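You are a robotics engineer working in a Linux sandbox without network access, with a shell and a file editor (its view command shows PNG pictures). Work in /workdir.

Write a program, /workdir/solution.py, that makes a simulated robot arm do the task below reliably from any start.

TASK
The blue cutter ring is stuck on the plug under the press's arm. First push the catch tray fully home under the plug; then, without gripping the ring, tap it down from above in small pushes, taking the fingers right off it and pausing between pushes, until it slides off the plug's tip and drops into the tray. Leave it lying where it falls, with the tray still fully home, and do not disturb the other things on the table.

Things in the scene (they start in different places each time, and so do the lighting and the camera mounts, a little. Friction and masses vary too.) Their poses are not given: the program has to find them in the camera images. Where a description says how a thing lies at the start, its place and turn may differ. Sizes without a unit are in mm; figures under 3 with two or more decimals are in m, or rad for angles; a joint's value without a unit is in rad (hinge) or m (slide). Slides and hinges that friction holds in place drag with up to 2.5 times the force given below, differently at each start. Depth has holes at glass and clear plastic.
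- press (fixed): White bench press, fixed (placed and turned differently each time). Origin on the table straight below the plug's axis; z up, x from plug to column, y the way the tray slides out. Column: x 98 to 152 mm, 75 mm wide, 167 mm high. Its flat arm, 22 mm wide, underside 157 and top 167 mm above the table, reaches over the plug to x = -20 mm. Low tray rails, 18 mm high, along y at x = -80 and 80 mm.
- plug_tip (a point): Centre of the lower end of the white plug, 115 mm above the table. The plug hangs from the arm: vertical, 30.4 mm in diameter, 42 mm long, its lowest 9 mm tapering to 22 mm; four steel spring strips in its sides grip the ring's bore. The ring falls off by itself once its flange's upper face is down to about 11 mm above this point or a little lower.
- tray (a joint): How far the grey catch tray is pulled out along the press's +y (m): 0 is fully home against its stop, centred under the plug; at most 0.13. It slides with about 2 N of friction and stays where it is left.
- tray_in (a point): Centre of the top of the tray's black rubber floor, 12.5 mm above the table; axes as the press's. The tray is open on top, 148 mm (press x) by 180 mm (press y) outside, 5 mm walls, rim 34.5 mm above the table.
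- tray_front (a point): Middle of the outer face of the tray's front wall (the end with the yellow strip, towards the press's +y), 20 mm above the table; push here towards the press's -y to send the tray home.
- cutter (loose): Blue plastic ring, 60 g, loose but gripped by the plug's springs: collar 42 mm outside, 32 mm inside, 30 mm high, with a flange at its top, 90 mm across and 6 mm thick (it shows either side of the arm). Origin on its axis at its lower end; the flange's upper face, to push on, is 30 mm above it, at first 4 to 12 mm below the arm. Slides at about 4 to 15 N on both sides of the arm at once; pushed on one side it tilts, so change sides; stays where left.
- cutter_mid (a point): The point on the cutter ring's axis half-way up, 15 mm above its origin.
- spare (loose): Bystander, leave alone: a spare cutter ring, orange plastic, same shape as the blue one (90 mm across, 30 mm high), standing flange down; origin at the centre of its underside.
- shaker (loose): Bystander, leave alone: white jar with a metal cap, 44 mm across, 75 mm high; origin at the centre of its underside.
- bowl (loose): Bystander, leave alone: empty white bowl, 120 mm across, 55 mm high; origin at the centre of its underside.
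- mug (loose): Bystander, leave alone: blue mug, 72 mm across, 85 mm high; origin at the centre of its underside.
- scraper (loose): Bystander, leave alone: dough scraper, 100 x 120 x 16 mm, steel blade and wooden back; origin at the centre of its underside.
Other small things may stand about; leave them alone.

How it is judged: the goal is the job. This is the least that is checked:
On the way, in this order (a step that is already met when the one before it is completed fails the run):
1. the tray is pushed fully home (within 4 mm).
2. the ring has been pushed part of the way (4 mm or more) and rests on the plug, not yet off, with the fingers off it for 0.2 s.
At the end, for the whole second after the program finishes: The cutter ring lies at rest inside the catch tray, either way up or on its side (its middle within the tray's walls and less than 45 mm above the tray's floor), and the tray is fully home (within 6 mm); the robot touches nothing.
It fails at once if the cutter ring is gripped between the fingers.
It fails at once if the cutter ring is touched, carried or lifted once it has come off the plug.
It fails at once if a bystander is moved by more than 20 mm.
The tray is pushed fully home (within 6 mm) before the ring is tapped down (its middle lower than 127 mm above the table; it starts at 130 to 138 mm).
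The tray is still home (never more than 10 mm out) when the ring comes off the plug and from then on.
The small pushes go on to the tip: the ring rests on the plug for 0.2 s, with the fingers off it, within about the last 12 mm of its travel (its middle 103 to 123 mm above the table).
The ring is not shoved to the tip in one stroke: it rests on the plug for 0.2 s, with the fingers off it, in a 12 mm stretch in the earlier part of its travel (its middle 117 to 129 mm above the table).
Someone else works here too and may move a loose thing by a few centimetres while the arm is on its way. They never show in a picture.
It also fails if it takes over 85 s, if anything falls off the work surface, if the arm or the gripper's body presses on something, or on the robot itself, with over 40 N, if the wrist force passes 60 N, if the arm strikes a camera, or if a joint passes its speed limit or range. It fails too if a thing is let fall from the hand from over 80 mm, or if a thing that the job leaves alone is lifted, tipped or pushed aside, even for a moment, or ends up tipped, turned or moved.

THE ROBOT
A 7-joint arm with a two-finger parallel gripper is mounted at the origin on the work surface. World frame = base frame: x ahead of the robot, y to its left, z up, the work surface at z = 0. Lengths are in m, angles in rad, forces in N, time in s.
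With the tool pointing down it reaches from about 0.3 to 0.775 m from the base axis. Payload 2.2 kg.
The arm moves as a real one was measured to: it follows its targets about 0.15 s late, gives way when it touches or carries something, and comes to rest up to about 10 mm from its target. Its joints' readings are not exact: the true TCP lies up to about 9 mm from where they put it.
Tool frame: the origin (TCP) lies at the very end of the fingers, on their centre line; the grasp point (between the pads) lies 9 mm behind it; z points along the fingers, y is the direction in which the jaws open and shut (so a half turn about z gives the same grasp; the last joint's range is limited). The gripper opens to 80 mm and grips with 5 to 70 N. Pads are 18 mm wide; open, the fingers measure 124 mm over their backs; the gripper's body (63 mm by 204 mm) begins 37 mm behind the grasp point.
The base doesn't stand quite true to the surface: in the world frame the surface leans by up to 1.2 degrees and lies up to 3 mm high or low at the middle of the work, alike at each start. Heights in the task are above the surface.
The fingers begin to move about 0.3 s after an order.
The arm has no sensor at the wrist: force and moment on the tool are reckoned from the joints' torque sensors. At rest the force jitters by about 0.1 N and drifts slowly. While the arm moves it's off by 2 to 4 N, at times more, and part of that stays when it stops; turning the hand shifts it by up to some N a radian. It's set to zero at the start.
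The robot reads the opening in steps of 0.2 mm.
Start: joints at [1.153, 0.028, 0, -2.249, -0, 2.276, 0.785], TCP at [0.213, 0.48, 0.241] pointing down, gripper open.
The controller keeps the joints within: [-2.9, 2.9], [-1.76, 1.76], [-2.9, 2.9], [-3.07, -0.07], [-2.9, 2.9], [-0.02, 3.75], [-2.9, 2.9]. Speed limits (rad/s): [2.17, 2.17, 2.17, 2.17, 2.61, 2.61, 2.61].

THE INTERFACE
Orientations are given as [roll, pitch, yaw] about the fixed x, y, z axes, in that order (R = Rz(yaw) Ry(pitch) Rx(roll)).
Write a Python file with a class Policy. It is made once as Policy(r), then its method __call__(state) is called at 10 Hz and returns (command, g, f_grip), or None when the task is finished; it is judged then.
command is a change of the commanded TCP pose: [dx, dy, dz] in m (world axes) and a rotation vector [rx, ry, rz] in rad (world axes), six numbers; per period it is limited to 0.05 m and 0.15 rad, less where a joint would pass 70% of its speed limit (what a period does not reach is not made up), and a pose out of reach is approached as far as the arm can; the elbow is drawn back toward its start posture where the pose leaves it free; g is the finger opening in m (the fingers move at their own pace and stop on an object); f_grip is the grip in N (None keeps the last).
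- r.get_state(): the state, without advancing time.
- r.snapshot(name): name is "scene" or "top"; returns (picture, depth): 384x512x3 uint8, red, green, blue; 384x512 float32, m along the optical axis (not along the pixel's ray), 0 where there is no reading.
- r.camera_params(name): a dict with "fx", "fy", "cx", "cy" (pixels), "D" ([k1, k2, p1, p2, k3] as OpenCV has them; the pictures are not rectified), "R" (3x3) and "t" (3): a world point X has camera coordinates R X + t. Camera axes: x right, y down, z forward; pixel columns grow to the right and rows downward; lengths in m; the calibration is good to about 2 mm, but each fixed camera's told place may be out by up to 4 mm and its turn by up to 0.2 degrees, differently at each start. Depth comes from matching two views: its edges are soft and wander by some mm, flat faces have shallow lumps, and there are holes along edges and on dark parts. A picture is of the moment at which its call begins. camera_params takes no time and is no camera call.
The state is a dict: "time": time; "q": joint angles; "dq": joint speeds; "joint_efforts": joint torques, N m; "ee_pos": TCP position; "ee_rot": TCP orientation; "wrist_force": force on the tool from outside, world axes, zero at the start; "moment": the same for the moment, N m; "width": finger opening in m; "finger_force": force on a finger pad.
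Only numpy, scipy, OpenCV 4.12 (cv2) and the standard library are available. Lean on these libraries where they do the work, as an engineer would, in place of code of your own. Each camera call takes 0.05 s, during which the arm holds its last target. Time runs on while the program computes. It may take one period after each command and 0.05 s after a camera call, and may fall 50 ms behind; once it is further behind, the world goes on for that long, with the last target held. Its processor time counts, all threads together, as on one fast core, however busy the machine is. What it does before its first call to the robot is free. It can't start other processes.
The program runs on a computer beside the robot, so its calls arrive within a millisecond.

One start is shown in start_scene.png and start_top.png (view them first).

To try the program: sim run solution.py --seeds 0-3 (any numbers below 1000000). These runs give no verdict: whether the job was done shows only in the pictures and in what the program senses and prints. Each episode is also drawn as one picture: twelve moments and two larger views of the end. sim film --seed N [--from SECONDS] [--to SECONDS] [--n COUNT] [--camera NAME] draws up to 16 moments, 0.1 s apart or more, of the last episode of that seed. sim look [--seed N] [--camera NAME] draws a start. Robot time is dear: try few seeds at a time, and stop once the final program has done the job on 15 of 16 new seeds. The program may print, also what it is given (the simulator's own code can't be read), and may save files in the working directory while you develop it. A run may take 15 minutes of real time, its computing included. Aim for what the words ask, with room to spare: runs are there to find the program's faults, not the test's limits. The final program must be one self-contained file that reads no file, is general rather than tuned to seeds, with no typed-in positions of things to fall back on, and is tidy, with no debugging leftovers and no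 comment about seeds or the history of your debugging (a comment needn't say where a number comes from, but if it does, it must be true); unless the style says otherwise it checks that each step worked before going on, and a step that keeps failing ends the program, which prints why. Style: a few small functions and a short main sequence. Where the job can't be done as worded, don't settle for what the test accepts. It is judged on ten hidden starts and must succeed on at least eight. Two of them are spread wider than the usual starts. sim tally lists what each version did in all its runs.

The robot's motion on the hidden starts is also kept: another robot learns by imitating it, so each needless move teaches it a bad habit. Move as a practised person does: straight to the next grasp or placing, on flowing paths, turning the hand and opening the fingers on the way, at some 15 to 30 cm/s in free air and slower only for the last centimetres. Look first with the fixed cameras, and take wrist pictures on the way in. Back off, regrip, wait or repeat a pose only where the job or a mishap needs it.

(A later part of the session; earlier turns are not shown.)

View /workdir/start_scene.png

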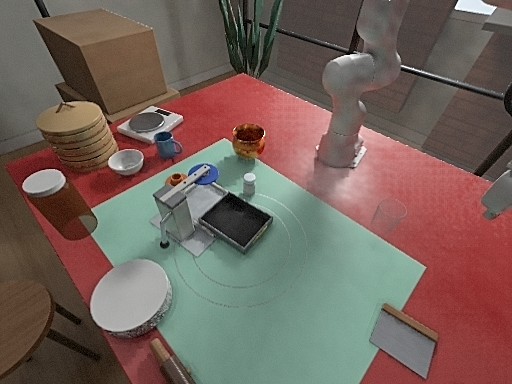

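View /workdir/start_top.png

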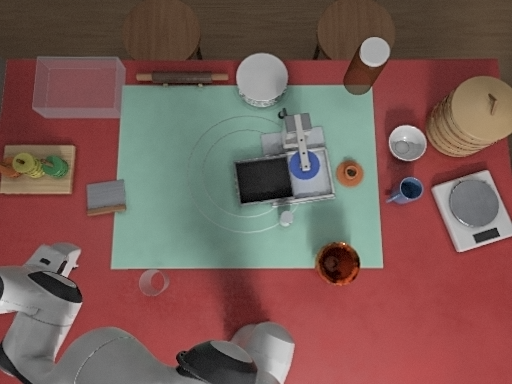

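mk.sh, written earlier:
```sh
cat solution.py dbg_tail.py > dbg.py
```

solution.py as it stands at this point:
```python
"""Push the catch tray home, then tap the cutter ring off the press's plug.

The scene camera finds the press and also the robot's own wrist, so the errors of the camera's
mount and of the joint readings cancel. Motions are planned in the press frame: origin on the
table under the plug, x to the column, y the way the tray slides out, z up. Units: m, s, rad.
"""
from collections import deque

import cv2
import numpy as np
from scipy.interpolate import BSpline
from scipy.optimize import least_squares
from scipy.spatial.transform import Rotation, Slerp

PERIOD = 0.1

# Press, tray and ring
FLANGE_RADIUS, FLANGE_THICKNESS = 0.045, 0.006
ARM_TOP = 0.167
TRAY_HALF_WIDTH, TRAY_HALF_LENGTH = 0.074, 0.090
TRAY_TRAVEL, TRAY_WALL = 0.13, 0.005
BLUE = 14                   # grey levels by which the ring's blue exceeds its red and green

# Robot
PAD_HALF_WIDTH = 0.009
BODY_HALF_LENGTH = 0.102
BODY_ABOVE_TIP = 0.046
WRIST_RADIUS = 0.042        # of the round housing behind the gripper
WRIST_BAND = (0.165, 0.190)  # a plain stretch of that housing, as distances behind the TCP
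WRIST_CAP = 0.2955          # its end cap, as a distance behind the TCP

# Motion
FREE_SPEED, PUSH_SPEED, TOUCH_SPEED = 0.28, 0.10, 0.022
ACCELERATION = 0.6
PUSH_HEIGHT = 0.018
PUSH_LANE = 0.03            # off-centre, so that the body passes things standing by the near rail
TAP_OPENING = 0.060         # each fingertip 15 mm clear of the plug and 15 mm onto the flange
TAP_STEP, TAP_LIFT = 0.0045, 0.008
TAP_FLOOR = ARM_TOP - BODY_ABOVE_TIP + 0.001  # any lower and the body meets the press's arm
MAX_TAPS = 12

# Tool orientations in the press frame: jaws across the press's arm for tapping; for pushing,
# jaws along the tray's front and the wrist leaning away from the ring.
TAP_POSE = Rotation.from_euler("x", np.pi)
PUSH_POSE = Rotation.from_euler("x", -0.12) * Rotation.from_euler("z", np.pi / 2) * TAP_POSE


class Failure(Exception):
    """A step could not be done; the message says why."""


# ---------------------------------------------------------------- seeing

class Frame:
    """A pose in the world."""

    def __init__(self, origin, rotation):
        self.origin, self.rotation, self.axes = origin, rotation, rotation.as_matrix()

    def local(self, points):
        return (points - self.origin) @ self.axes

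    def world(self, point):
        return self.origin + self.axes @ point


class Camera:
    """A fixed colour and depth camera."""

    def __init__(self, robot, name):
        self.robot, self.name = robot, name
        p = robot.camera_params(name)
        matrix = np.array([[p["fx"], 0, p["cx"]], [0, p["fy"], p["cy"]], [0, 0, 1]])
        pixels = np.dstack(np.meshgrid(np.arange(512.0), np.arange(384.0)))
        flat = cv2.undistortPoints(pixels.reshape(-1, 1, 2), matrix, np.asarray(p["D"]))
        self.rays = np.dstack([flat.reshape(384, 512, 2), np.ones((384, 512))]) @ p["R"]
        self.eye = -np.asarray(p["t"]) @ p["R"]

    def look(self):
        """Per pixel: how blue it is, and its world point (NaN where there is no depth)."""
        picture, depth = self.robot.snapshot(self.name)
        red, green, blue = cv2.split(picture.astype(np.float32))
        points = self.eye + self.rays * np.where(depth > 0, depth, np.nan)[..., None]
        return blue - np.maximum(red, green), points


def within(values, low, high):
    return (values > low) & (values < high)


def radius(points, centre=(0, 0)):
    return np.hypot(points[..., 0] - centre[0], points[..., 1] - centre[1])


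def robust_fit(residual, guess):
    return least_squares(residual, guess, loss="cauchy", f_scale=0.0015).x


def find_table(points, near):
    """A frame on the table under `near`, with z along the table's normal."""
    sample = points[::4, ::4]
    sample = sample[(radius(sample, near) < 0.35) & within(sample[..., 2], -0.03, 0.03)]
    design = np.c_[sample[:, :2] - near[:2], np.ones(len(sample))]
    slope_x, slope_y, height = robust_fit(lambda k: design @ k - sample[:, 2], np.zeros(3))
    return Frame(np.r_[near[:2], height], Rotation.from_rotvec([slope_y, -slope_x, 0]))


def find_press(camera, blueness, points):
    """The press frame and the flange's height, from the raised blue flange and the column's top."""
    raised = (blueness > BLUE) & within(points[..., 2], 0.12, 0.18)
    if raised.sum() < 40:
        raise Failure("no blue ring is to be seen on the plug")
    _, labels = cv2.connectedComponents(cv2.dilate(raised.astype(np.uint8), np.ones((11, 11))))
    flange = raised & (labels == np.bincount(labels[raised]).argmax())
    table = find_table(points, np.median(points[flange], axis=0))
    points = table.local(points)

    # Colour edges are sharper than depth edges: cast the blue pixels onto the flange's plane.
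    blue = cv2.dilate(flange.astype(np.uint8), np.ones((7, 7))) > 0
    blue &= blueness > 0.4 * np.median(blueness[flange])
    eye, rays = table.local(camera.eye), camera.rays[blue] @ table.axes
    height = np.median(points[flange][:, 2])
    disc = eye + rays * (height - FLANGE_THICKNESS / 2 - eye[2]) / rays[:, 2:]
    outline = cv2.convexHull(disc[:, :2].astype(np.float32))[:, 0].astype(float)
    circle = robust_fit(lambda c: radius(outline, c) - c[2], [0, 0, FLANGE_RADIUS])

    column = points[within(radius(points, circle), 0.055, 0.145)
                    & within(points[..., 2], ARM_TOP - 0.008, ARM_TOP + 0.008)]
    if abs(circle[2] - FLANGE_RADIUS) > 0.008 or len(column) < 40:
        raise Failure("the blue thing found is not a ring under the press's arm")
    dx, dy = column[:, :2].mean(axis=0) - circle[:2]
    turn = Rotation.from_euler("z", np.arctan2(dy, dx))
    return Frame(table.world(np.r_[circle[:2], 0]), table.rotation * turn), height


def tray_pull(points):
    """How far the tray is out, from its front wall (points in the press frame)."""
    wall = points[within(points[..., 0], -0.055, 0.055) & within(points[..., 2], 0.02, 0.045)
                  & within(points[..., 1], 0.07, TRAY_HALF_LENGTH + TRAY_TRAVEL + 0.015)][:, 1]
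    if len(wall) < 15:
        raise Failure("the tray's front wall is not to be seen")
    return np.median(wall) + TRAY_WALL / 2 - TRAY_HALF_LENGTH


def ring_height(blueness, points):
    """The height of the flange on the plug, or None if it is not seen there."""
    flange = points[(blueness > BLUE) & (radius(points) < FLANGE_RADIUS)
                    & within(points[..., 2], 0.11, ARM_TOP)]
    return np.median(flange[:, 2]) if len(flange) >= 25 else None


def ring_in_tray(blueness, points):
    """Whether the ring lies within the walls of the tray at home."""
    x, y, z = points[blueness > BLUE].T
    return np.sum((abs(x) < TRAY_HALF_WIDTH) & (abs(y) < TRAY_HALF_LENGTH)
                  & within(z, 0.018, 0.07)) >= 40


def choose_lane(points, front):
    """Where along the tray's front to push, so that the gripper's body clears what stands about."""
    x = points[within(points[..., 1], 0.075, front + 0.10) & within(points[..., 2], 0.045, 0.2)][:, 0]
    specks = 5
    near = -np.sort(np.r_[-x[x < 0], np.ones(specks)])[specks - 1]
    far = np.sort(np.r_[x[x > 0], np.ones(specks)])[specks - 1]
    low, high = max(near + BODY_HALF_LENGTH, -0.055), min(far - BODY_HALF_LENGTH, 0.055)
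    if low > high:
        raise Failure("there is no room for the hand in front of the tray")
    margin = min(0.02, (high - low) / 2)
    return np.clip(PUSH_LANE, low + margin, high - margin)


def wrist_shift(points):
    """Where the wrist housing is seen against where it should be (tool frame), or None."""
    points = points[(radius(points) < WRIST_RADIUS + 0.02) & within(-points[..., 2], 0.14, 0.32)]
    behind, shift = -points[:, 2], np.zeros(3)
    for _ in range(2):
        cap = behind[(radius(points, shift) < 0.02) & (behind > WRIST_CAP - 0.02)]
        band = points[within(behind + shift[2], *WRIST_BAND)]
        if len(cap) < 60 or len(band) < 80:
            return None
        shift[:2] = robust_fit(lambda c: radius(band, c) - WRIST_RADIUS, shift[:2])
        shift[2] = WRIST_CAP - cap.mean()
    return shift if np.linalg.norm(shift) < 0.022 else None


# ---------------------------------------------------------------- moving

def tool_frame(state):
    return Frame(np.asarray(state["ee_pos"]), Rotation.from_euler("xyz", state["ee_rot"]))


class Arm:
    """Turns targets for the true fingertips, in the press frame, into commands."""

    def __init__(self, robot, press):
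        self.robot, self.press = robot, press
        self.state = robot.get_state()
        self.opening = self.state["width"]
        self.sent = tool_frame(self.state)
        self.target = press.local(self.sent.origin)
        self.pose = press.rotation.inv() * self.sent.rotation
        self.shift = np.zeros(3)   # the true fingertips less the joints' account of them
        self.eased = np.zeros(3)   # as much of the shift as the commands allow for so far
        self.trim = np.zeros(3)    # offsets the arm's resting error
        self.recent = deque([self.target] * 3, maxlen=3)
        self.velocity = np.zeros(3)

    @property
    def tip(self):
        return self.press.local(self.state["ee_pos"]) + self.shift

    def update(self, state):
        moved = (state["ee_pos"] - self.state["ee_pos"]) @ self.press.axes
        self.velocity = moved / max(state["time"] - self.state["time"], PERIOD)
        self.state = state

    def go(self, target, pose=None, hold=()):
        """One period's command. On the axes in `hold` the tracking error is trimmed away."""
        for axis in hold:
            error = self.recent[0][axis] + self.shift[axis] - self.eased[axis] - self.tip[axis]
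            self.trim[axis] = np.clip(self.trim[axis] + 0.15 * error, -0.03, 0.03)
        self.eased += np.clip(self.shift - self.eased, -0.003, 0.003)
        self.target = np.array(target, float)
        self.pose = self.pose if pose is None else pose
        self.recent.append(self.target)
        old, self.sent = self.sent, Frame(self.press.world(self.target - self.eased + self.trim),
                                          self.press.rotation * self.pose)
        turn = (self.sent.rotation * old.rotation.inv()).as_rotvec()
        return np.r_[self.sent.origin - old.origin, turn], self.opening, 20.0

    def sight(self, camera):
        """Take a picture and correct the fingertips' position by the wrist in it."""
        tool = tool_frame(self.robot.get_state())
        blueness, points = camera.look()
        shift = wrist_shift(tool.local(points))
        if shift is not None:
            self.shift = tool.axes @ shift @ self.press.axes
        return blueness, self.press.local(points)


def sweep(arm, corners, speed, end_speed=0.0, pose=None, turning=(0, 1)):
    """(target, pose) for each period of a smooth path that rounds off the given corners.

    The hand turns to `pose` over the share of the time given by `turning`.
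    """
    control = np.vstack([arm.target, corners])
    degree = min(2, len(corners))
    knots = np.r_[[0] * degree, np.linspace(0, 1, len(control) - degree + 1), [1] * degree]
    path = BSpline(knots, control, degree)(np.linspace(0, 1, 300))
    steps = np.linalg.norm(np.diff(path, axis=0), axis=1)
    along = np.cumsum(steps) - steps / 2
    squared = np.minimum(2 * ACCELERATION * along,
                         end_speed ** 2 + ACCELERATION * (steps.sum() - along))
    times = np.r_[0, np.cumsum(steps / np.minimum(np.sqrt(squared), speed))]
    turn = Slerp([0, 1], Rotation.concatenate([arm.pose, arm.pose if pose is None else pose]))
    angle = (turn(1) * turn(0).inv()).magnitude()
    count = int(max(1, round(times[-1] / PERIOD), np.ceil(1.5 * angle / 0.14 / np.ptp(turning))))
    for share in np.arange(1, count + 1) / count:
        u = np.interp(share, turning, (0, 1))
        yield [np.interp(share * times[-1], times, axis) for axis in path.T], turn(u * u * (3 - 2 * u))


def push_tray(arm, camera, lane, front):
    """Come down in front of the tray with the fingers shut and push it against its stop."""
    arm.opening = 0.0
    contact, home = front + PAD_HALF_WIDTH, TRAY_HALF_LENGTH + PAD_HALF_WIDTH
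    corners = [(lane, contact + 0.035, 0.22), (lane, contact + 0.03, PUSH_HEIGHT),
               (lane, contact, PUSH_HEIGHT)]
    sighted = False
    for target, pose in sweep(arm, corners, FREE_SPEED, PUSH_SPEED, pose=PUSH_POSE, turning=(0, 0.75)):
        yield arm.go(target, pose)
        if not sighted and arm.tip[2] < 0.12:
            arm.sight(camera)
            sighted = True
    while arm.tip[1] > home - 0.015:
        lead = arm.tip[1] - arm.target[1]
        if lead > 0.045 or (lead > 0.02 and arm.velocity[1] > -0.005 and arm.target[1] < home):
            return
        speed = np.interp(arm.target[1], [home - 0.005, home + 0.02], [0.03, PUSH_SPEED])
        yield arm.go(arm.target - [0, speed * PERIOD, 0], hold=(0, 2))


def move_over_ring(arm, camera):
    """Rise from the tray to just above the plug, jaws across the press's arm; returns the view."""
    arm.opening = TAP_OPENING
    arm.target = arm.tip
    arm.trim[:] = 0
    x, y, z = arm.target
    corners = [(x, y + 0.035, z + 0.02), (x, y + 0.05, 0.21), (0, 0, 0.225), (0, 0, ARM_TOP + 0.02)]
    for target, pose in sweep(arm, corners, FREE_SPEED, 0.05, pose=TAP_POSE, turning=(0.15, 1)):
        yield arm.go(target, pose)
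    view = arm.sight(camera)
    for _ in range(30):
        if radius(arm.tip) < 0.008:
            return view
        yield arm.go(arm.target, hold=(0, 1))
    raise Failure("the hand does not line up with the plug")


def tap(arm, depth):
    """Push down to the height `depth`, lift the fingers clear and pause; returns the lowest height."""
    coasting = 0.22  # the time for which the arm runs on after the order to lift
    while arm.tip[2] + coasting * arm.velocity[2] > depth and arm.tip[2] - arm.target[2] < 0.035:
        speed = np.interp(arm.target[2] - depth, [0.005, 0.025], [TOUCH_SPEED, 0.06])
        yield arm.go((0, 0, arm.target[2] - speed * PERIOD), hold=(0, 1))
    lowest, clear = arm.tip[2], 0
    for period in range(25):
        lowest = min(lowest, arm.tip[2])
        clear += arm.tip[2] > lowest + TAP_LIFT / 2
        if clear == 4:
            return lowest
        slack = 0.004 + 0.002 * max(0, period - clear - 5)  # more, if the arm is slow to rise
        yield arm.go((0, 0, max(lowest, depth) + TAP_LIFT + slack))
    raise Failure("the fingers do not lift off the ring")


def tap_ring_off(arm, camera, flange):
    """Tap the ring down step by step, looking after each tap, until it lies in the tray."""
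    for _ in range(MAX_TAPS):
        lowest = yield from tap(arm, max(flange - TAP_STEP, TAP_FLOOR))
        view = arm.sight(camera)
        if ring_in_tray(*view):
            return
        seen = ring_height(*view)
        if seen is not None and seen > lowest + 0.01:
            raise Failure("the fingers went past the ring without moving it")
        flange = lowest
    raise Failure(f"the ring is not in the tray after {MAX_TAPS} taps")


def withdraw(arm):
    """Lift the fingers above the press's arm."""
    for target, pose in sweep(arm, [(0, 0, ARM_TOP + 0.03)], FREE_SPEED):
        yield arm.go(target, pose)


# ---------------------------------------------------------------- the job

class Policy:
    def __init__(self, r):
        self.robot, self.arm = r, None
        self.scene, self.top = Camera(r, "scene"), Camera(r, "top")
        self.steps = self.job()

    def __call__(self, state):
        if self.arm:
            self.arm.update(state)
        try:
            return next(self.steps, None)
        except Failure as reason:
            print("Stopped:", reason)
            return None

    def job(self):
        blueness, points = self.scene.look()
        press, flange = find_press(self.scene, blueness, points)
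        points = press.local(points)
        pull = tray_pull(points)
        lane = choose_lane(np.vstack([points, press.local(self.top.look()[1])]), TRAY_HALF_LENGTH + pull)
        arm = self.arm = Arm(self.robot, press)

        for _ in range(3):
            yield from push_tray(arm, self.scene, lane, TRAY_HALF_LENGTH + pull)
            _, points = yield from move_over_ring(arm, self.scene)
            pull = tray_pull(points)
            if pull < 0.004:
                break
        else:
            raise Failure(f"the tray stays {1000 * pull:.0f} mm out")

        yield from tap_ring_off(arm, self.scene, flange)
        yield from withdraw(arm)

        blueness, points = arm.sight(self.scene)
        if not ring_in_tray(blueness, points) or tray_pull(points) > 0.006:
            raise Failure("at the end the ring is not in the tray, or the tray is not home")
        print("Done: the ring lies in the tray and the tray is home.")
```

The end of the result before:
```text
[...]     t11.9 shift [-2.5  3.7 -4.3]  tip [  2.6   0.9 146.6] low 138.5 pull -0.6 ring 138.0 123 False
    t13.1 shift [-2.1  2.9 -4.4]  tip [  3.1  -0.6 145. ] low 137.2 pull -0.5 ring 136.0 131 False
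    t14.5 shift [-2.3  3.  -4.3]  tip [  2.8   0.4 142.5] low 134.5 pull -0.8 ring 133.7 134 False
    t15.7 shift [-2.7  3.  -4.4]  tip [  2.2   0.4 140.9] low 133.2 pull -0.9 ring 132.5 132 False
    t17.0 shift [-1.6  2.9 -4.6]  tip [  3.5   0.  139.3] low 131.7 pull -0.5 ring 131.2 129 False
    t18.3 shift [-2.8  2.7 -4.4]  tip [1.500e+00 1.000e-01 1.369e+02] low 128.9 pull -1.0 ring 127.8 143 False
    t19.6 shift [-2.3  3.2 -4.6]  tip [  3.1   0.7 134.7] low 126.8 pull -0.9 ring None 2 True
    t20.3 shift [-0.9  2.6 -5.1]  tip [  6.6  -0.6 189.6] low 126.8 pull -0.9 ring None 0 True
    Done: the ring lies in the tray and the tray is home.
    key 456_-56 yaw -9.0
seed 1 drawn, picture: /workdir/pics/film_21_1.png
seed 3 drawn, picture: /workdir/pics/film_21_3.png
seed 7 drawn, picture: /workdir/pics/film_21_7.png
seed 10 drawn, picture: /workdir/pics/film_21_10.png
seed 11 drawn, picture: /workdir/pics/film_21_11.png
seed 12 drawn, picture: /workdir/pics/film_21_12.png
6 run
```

```bash
cd /workdir; cat > an.py <<'E'
import pickle,glob,numpy as np,cv2,sys,os
from scipy.spatial.transform import Rotation as Rot
np.set_printoptions(precision=1,suppress=True,linewidth=200)
g=np.mgrid[-.0315:.0316:.0063,-.102:.1021:.0085,-.125:-.0459:.0079].reshape(3,-1).T
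th=np.linspace(0,6.28,24); cyl=np.array([[.044*np.cos(a),.044*np.sin(a),-z] for a in th for z in np.arange(.12,.3,.01)])
def box(P,lo,hi): return np.linalg.norm(np.maximum(np.maximum(np.array(lo)-P,P-np.array(hi)),0),axis=1).min()
def disc(P): return np.hypot(np.maximum(np.hypot(P[:,0],P[:,1])-.045,0),np.maximum(np.maximum(.139-P[:,2],P[:,2]-.153),0)).min()
ims=[]
for f in sorted(glob.glob('data/r_*.pkl'),key=os.path.getmtime)[-int(sys.argv[1]):]:
    log,pics,(o,F),cp=pickle.load(open(f,'rb'))
    t=np.array([l[1]['time'] for l in log]); d=np.diff(t)
    cl=1;fz=[]
    for n,st,tg,tip,trim,c in log:
        if n[:4] in('push','move'):
            R=F.T@Rot.from_euler('xyz',st['ee_rot']).as_matrix(); w=st['width']/2
            fi=np.array([[x,s*(w+y),z] for x in(-.01,.01) for s in(-1,1) for y,z in((0,0),(.01,0),(0,-.04),(.022,-.04))])
            P=np.vstack([g,cyl,fi])@R.T+tip
            cl=min(cl,disc(P),box(P,[-.02,-.011,.157],[.1,.011,.167]),box(P,[.098,-.0375,0],[.152,.0375,.167]))
        if n=='tap': fz.append((st['wrist_force']@F)[2])
    taps=np.array([l[3] for l in log if l[0]=='tap' and l[3][2]<.168])
    pu=[l for l in log if l[0][:4]=='push']
    print(f[7:-4],'t0 %.1f maxgap %.2f'%(t[0],d.max()),'clear %.0f'%(cl*1e3),'fz',np.array([min(fz),max(fz)]),'xy',taps[:,:2].min(0)*1e3,taps[:,:2].max(0)*1e3,'stop',pu[-1][3]*1e3,'minz %.1f'%(min(l[3][2] for l in pu)*1e3),'rot %.3f'%max(np.linalg.norm(l[5][3:]) for l in log))
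    a=pics[0][2][0];b=[p for p in pics if p[0]=='scene'][-1][2][0]
    ims.append(np.dstack([cv2.cvtColor(x,cv2.COLOR_RGB2GRAY) for x in (a,b,b)]))
while len(ims)%4: ims.append(ims[0]*0)
cv2.imwrite('z.png',np.vstack([np.hstack(ims[k:k+4]) for k in range(0,len(ims),4)]))
E
python3 an.py 8
```

View /workdir/z.png

```text
578_9 t0 0.3 maxgap 0.15 clear 34 fz [-1.   2.6] xy [-3.8 -0.5] [6.1 2.7] stop [30.7 94.4 15.3] minz 15.2 rot 0.140
592_-46 t0 0.4 maxgap 0.15 clear 35 fz [-2.1  3.2] xy [-4.1 -0.6] [6.3 3.7] stop [29.1 95.8 15.9] minz 15.2 rot 0.140
444_102 t0 0.8 maxgap 0.15 clear 26 fz [-1.8  3. ] xy [-4.1 -1.7] [5.6 2.6] stop [29.7 96.2 17.1] minz 14.5 rot 0.139
439_-66 t0 0.7 maxgap 0.15 clear 26 fz [-4.2  1.2] xy [-4.2 -1. ] [6.  0.9] stop [31.1 95.6 15.1] minz 14.8 rot 0.139
443_39 t0 0.7 maxgap 0.15 clear 26 fz [-1.4  3.6] xy [-4.5 -1.9] [6.3 0.9] stop [31.6 95.6 15.1] minz 14.9 rot 0.139
540_-183 t0 1.0 maxgap 0.21 clear 23 fz [-2.3  3.5] xy [-4.4 -0.8] [6.4 2.1] stop [31.9 93.1 15.3] minz 15.0 rot 0.139
496_-132 t0 0.1 maxgap 0.15 clear 23 fz [-1.4  5.1] xy [-4.2 -0.3] [6.  1.7] stop [29.9 93.  16.5] minz 14.7 rot 0.139
456_-56 t0 0.6 maxgap 0.15 clear 26 fz [-2.2  3.4] xy [-4.6 -0.6] [6.6 0.9] stop [27.8 95.6 15.7] minz 15.4 rot 0.139
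```

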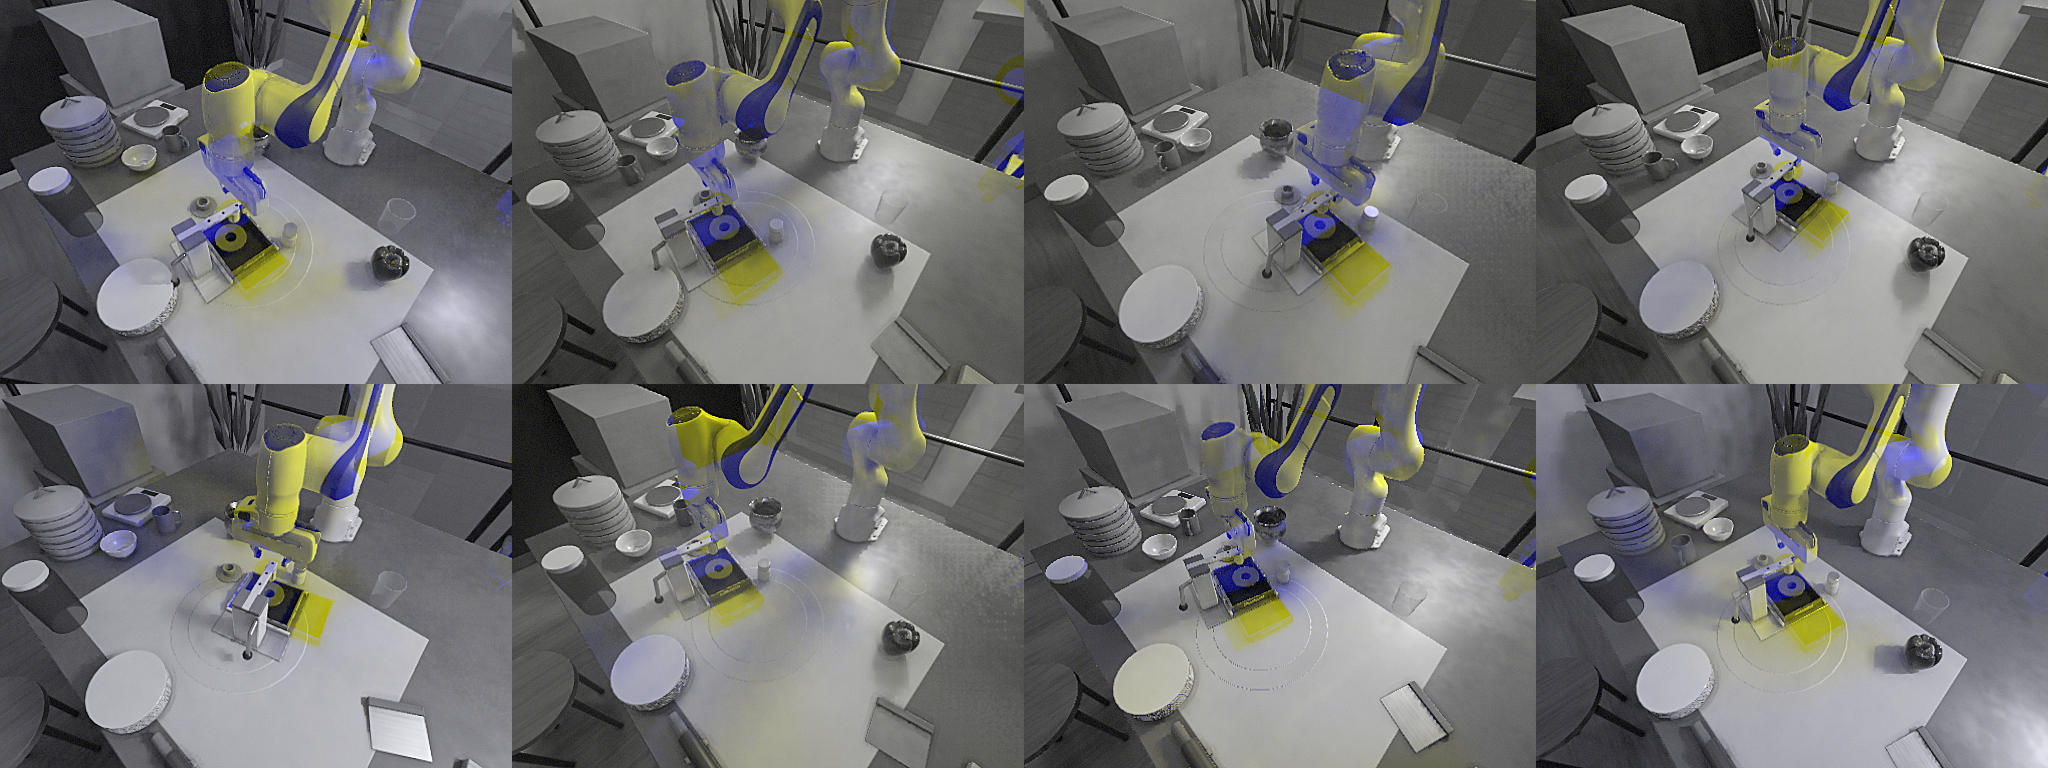

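```bash
cd /workdir; python3 - <<'E'
s=open('solution.py').read()
def rep(a,b):
    global s
    assert s.count(a)==1,a
    s=s.replace(a,b)
rep("""    coasting = 0.22  # the time for which the arm runs on after the order to lift
    while arm.tip[2] + coasting * arm.velocity[2] > depth and arm.tip[2] - arm.target[2] < 0.035:""",
"""    while arm.tip[2] > depth + RUN_ON and arm.tip[2] - arm.target[2] < 0.035:""")
rep("TAP_STEP, TAP_LIFT = 0.0045, 0.008\n","TAP_STEP, TAP_LIFT = 0.005, 0.008\nRUN_ON = 0.003              # the arm lags, and sinks this much further after the order to lift\n")
rep("PUSH_HEIGHT = 0.018","PUSH_HEIGHT = 0.020")
rep("""    while arm.tip[1] > home - 0.015:
        lead = arm.tip[1] - arm.target[1]
        if lead > 0.045 or (lead > 0.02 and arm.velocity[1] > -0.005 and arm.target[1] < home):
            return""","""    while arm.tip[1] > home - 0.02:
        stalled = arm.target[1] < min(home, arm.tip[1] - 0.02) and arm.velocity[1] > -0.005
        if stalled or arm.state["wrist_force"] @ arm.press.axes[:, 1] > PUSH_FORCE_LIMIT:
            return""")
rep("TAP_OPENING =","PUSH_FORCE_LIMIT = 20.0     # N\nTAP_OPENING =")
rep("""        if ring_in_tray(*view):
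            return
        seen = ring_height(*view)
""","""        seen = ring_height(*view)
        if seen is None and ring_in_tray(*view):
            return
""")
open('solution.py','w').write(s)
E
cat > cnt.py <<'E'
import pickle,glob,numpy as np, solution as S
for f in glob.glob('data/r_*.pkl'):
    log,pics,(o,F),cp=pickle.load(open(f,'rb')); out=[]
    class R:
        def camera_params(s,n): return cp[n]
        def snapshot(s,n): return cur
    c=S.Camera(R(),'scene')
    for n,st,cur in pics:
        if n=='scene':
            b,p=c.look(); p=(p-o)@F; x,y,z=p[b>S.BLUE].T
            out.append((int(np.sum((abs(x)<.074)&(abs(y)<.09)&(z>.018)&(z<.07))),int(np.sum((np.hypot(x,y)<.045)&(z>.11)&(z<.167)))))
    print(out)
E
python3 cnt.py
sh mk.sh; cp dbg.py dbg2.py; cat >> dbg2.py <<'E'
_push=push_tray; N=[0]
def push_tray(arm,*a):
    N[0]+=1
    for c in _push(arm,*a):
        yield c
        if N[0]==1 and arm.tip[2]<.03 and arm.tip[1]<.135: return
E
sim run dbg2.py --seeds 9; sim run dbg.py --seeds 13-15; python3 an.py 4
```

```text
[(1, 394), (7, 404), (5, 368), (3, 190), (10, 194), (7, 189), (10, 190), (5, 194), (660, 0), (660, 0)]
[(6, 270), (7, 294), (10, 267), (16, 131), (8, 151), (6, 165), (6, 173), (5, 178), (461, 0), (483, 0)]
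[(24, 510), (26, 522), (14, 404), (9, 243), (12, 252), (14, 247), (721, 0), (689, 0)]
[(14, 440), (5, 428), (16, 443), (11, 324), (10, 356), (18, 343), (20, 327), (14, 311), (22, 318), (25, 317), (388, 0), (389, 0)]
[(4, 251), (3, 257), (6, 239), (13, 133), (1, 128), (4, 119), (9, 132), (18, 134), (8, 123), (475, 0), (474, 0)]
[(6, 279), (9, 296), (14, 268), (8, 111), (13, 108), (11, 123), (17, 131), (11, 134), (14, 132), (10, 129), (14, 143), (503, 2), (515, 0)]
[(0, 314), (5, 246), (14, 278), (2, 117), (0, 132), (4, 146), (3, 159), (11, 160), (0, 165), (0, 178), (5, 176), (496, 0), (491, 0)]
[(14, 402), (9, 418), (0, 256), (5, 130), (2, 128), (2, 166), (519, 0), (611, 0)]
seed 9: ran (22.25 s, 0.15 s of it while the program computed)
  peaks (forces smoothed over 0.04 s; joint_speed as a share of its limit): {'wrist_N': 15.92, 'joint_speed': 0.36}
  printed:
    t2.5 shift [-4.   4.  -2.8]  tip [ 14.9 190.  112.5] low 142.8 pull 11.9 ring 152.1 424 False
    t5.5 shift [-2.8  5.1 -3.7]  tip [ -7.7   2.6 197.6] low 57.2 pull 22.3 ring 152.2 407 False
    t7.2 shift [-4.3  4.7 -2.8]  tip [ 23.8 156.2 112.1] low 130.9 pull nan ring 152.3 418 False
    t11.1 shift [-2.4  5.2 -3.8]  tip [ -4.5   1.7 196.8] low 52.4 pull -1.0 ring 152.4 411 False
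    t12.9 shift [-2.8  5.3 -4.1]  tip [ 5.70e+00 -1.00e-01  1.56e+02] low 147.4 pull -0.6 ring 147.1 231 False
    t14.3 shift [-2.8  5.  -4. ]  tip [  3.8  -1.1 151.9] low 142.8 pull -0.5 ring 143.2 211 False
    t15.8 shift [-3.2  5.  -4. ]  tip [  3.1  -1.2 147.2] low 138.1 pull -1.0 ring 137.9 215 False
    t17.3 shift [-3.   5.  -4.1]  tip [  3.7  -1.2 142.2] low 133.2 pull -1.2 ring 132.6 230 False
    t18.6 shift [-3.   5.4 -4.2]  tip [  2.9  -0.6 138.8] low 129.9 pull -0.2 ring 129.5 230 False
    t20.0 shift [-3.   4.8 -4.3]  tip [  3.1  -1.8 134.3] low 125.1 pull -1.0 ring None 0 True
    t20.9 shift [-2.8  5.2 -3.7]  tip [  5.2  -0.7 192. ] low 125.1 pull -0.6 ring None 0 True
    Done: the ring lies in the tray and the tray is home.
    key 585_-85 yaw 12.0
seed 9 drawn, picture: /workdir/pics/film_22_9.png
1 run
seed 13: ran (18.06 s, 1.61 s of it while the program computed)
  peaks (forces smoothed over 0.04 s; joint_speed as a share of its limit): {'wrist_N': 15.18, 'joint_speed': 0.38}
  printed:
    t3.9 shift [-4.8  2.6 -3. ]  tip [ 17.5 238.2 108.3] low 139.3 pull 67.0 ring 149.5 484 False
    t8.4 shift [-4.7  2.9 -1.8]  tip [  0.6  -1.6 194.1] low 52.3 pull -0.6 ring 149.7 432 False
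    t10.3 shift [-5.1  3.5 -1.8]  tip [  6.    3.8 153.1] low 143.0 pull -0.6 ring 141.6 228 False
    t11.8 shift [-4.9  3.3 -1.8]  tip [  4.    0.8 147.8] low 139.1 pull -0.4 ring 137.7 227 False
    t13.2 shift [-4.7  3.4 -1.8]  tip [  3.7   0.7 143.1] low 134.3 pull -0.4 ring 132.3 223 False
    t14.6 shift [-5.   3.3 -1.4]  tip [  2.9   0.5 140.2] low 131.0 pull -0.3 ring 129.5 234 False
    t15.9 shift [-5.2  3.5 -1.7]  tip [  3.    0.7 135.3] low 126.4 pull -0.1 ring None 15 True
    t16.7 shift [-4.9  3.3 -1.9]  tip [  6.1   1.4 191.2] low 126.4 pull -0.0 ring None 4 True
    Done: the ring lies in the tray and the tray is home.
    key 585_15 yaw -7.0
seed 14: ran (16.98 s, 0.63 s of it while the program computed)
  peaks (forces smoothed over 0.04 s; joint_speed as a share of its limit): {'wrist_N': 21.35, 'joint_speed': 0.38}
  printed:
    t2.9 shift [-3.1  4.3 -3.6]  tip [ 16.2 216.3 109.8] low 141.0 pull 76.9 ring 151.3 384 False
    t7.2 shift [-1.7  4.4 -4.6]  tip [ -4.2   0.4 197.2] low 51.5 pull -0.8 ring 152.0 379 False
    t9.0 shift [-1.5  4.5 -5. ]  tip [6.400e+00 1.000e-01 1.552e+02] low 147.0 pull -0.9 ring 145.7 193 False
    t10.5 shift [-1.8  4.6 -4.8]  tip [  3.4  -0.8 151.7] low 142.7 pull -0.8 ring 142.0 198 False
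    t11.9 shift [-1.5  4.2 -4.8]  tip [  3.8  -1.7 147.3] low 138.4 pull -0.9 ring 137.6 175 False
    t13.4 shift [-1.7  4.3 -4.7]  tip [  3.1  -1.1 143.1] low 134.0 pull -0.7 ring 133.9 180 False
    t14.8 shift [-1.1  4.1 -4.7]  tip [  4.1  -1.4 138.3] low 129.2 pull -1.1 ring None 2 True
    t15.6 shift [-1.5  4.6 -4.6]  tip [  5.7  -1.2 191.8] low 129.2 pull -0.8 ring None 0 True
    Done: the ring lies in the tray and the tray is home.
    key 582_-72 yaw 14.0
seed 15: ran (16.14 s, 1.14 s of it while the program computed)
  peaks (forces smoothed over 0.04 s; joint_speed as a share of its limit): {'wrist_N': 14.89, 'joint_speed': 0.39}
  printed:
    t3.5 shift [-4.   0.3 -5.7]  tip [ 19.6 208.5 105.5] low 139.1 pull 14.6 ring 150.6 550 False
    t7.6 shift [-4.1 -0.  -5.6]  tip [  0.9  -2.  192.9] low 51.3 pull -0.6 ring 150.9 414 False
    t9.6 shift [-4.1  0.2 -5.5]  tip [  6.3   4.  154.2] low 143.7 pull 0.4 ring 141.9 234 False
    t11.0 shift [-4.   0.2 -5.5]  tip [  3.5   1.5 148.7] low 140.1 pull -0.0 ring 138.0 228 False
    t12.5 shift [-4.5  0.2 -5.5]  tip [  3.    1.  144.3] low 135.4 pull -0.6 ring 133.6 237 False
    t13.9 shift [-4.2 -0.1 -5.3]  tip [  3.9   0.7 139.5] low 130.5 pull 0.2 ring None 17 True
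    t14.7 shift [-3.6  0.1 -5.6]  tip [  6.7   2.5 191. ] low 130.5 pull 0.3 ring None 7 True
    Done: the ring lies in the tray and the tray is home.
    key 567_7 yaw -14.0
seed 13 drawn, picture: /workdir/pics/film_25_13.png
seed 14 drawn, picture: /workdir/pics/film_25_14.png
seed 15 drawn, picture: /workdir/pics/film_25_15.png
3 run
585_-85 t0 0.2 maxgap 0.20 clear 19 fz [-3.1  1.7] xy [-3.5 -1.2] [6.1 1.8] stop [27.2 93.7 21.8] minz 20.2 rot 0.139
582_-72 t0 0.7 maxgap 0.15 clear 23 fz [-2.9  3.5] xy [-3.3 -1.7] [6.4 1.6] stop [31.2 93.6 21. ] minz 20.5 rot 0.139
585_15 t0 1.7 maxgap 0.15 clear 25 fz [-3.3  3.4] xy [-3.8 -0.7] [6.5 3.9] stop [30.2 95.9 18.7] minz 16.7 rot 0.139
567_7 t0 1.2 maxgap 0.15 clear 25 fz [-0.4  5. ] xy [-3.2 -1. ] [6.4 4.2] stop [29.6 95.9 17.2] minz 16.9 rot 0.139
```

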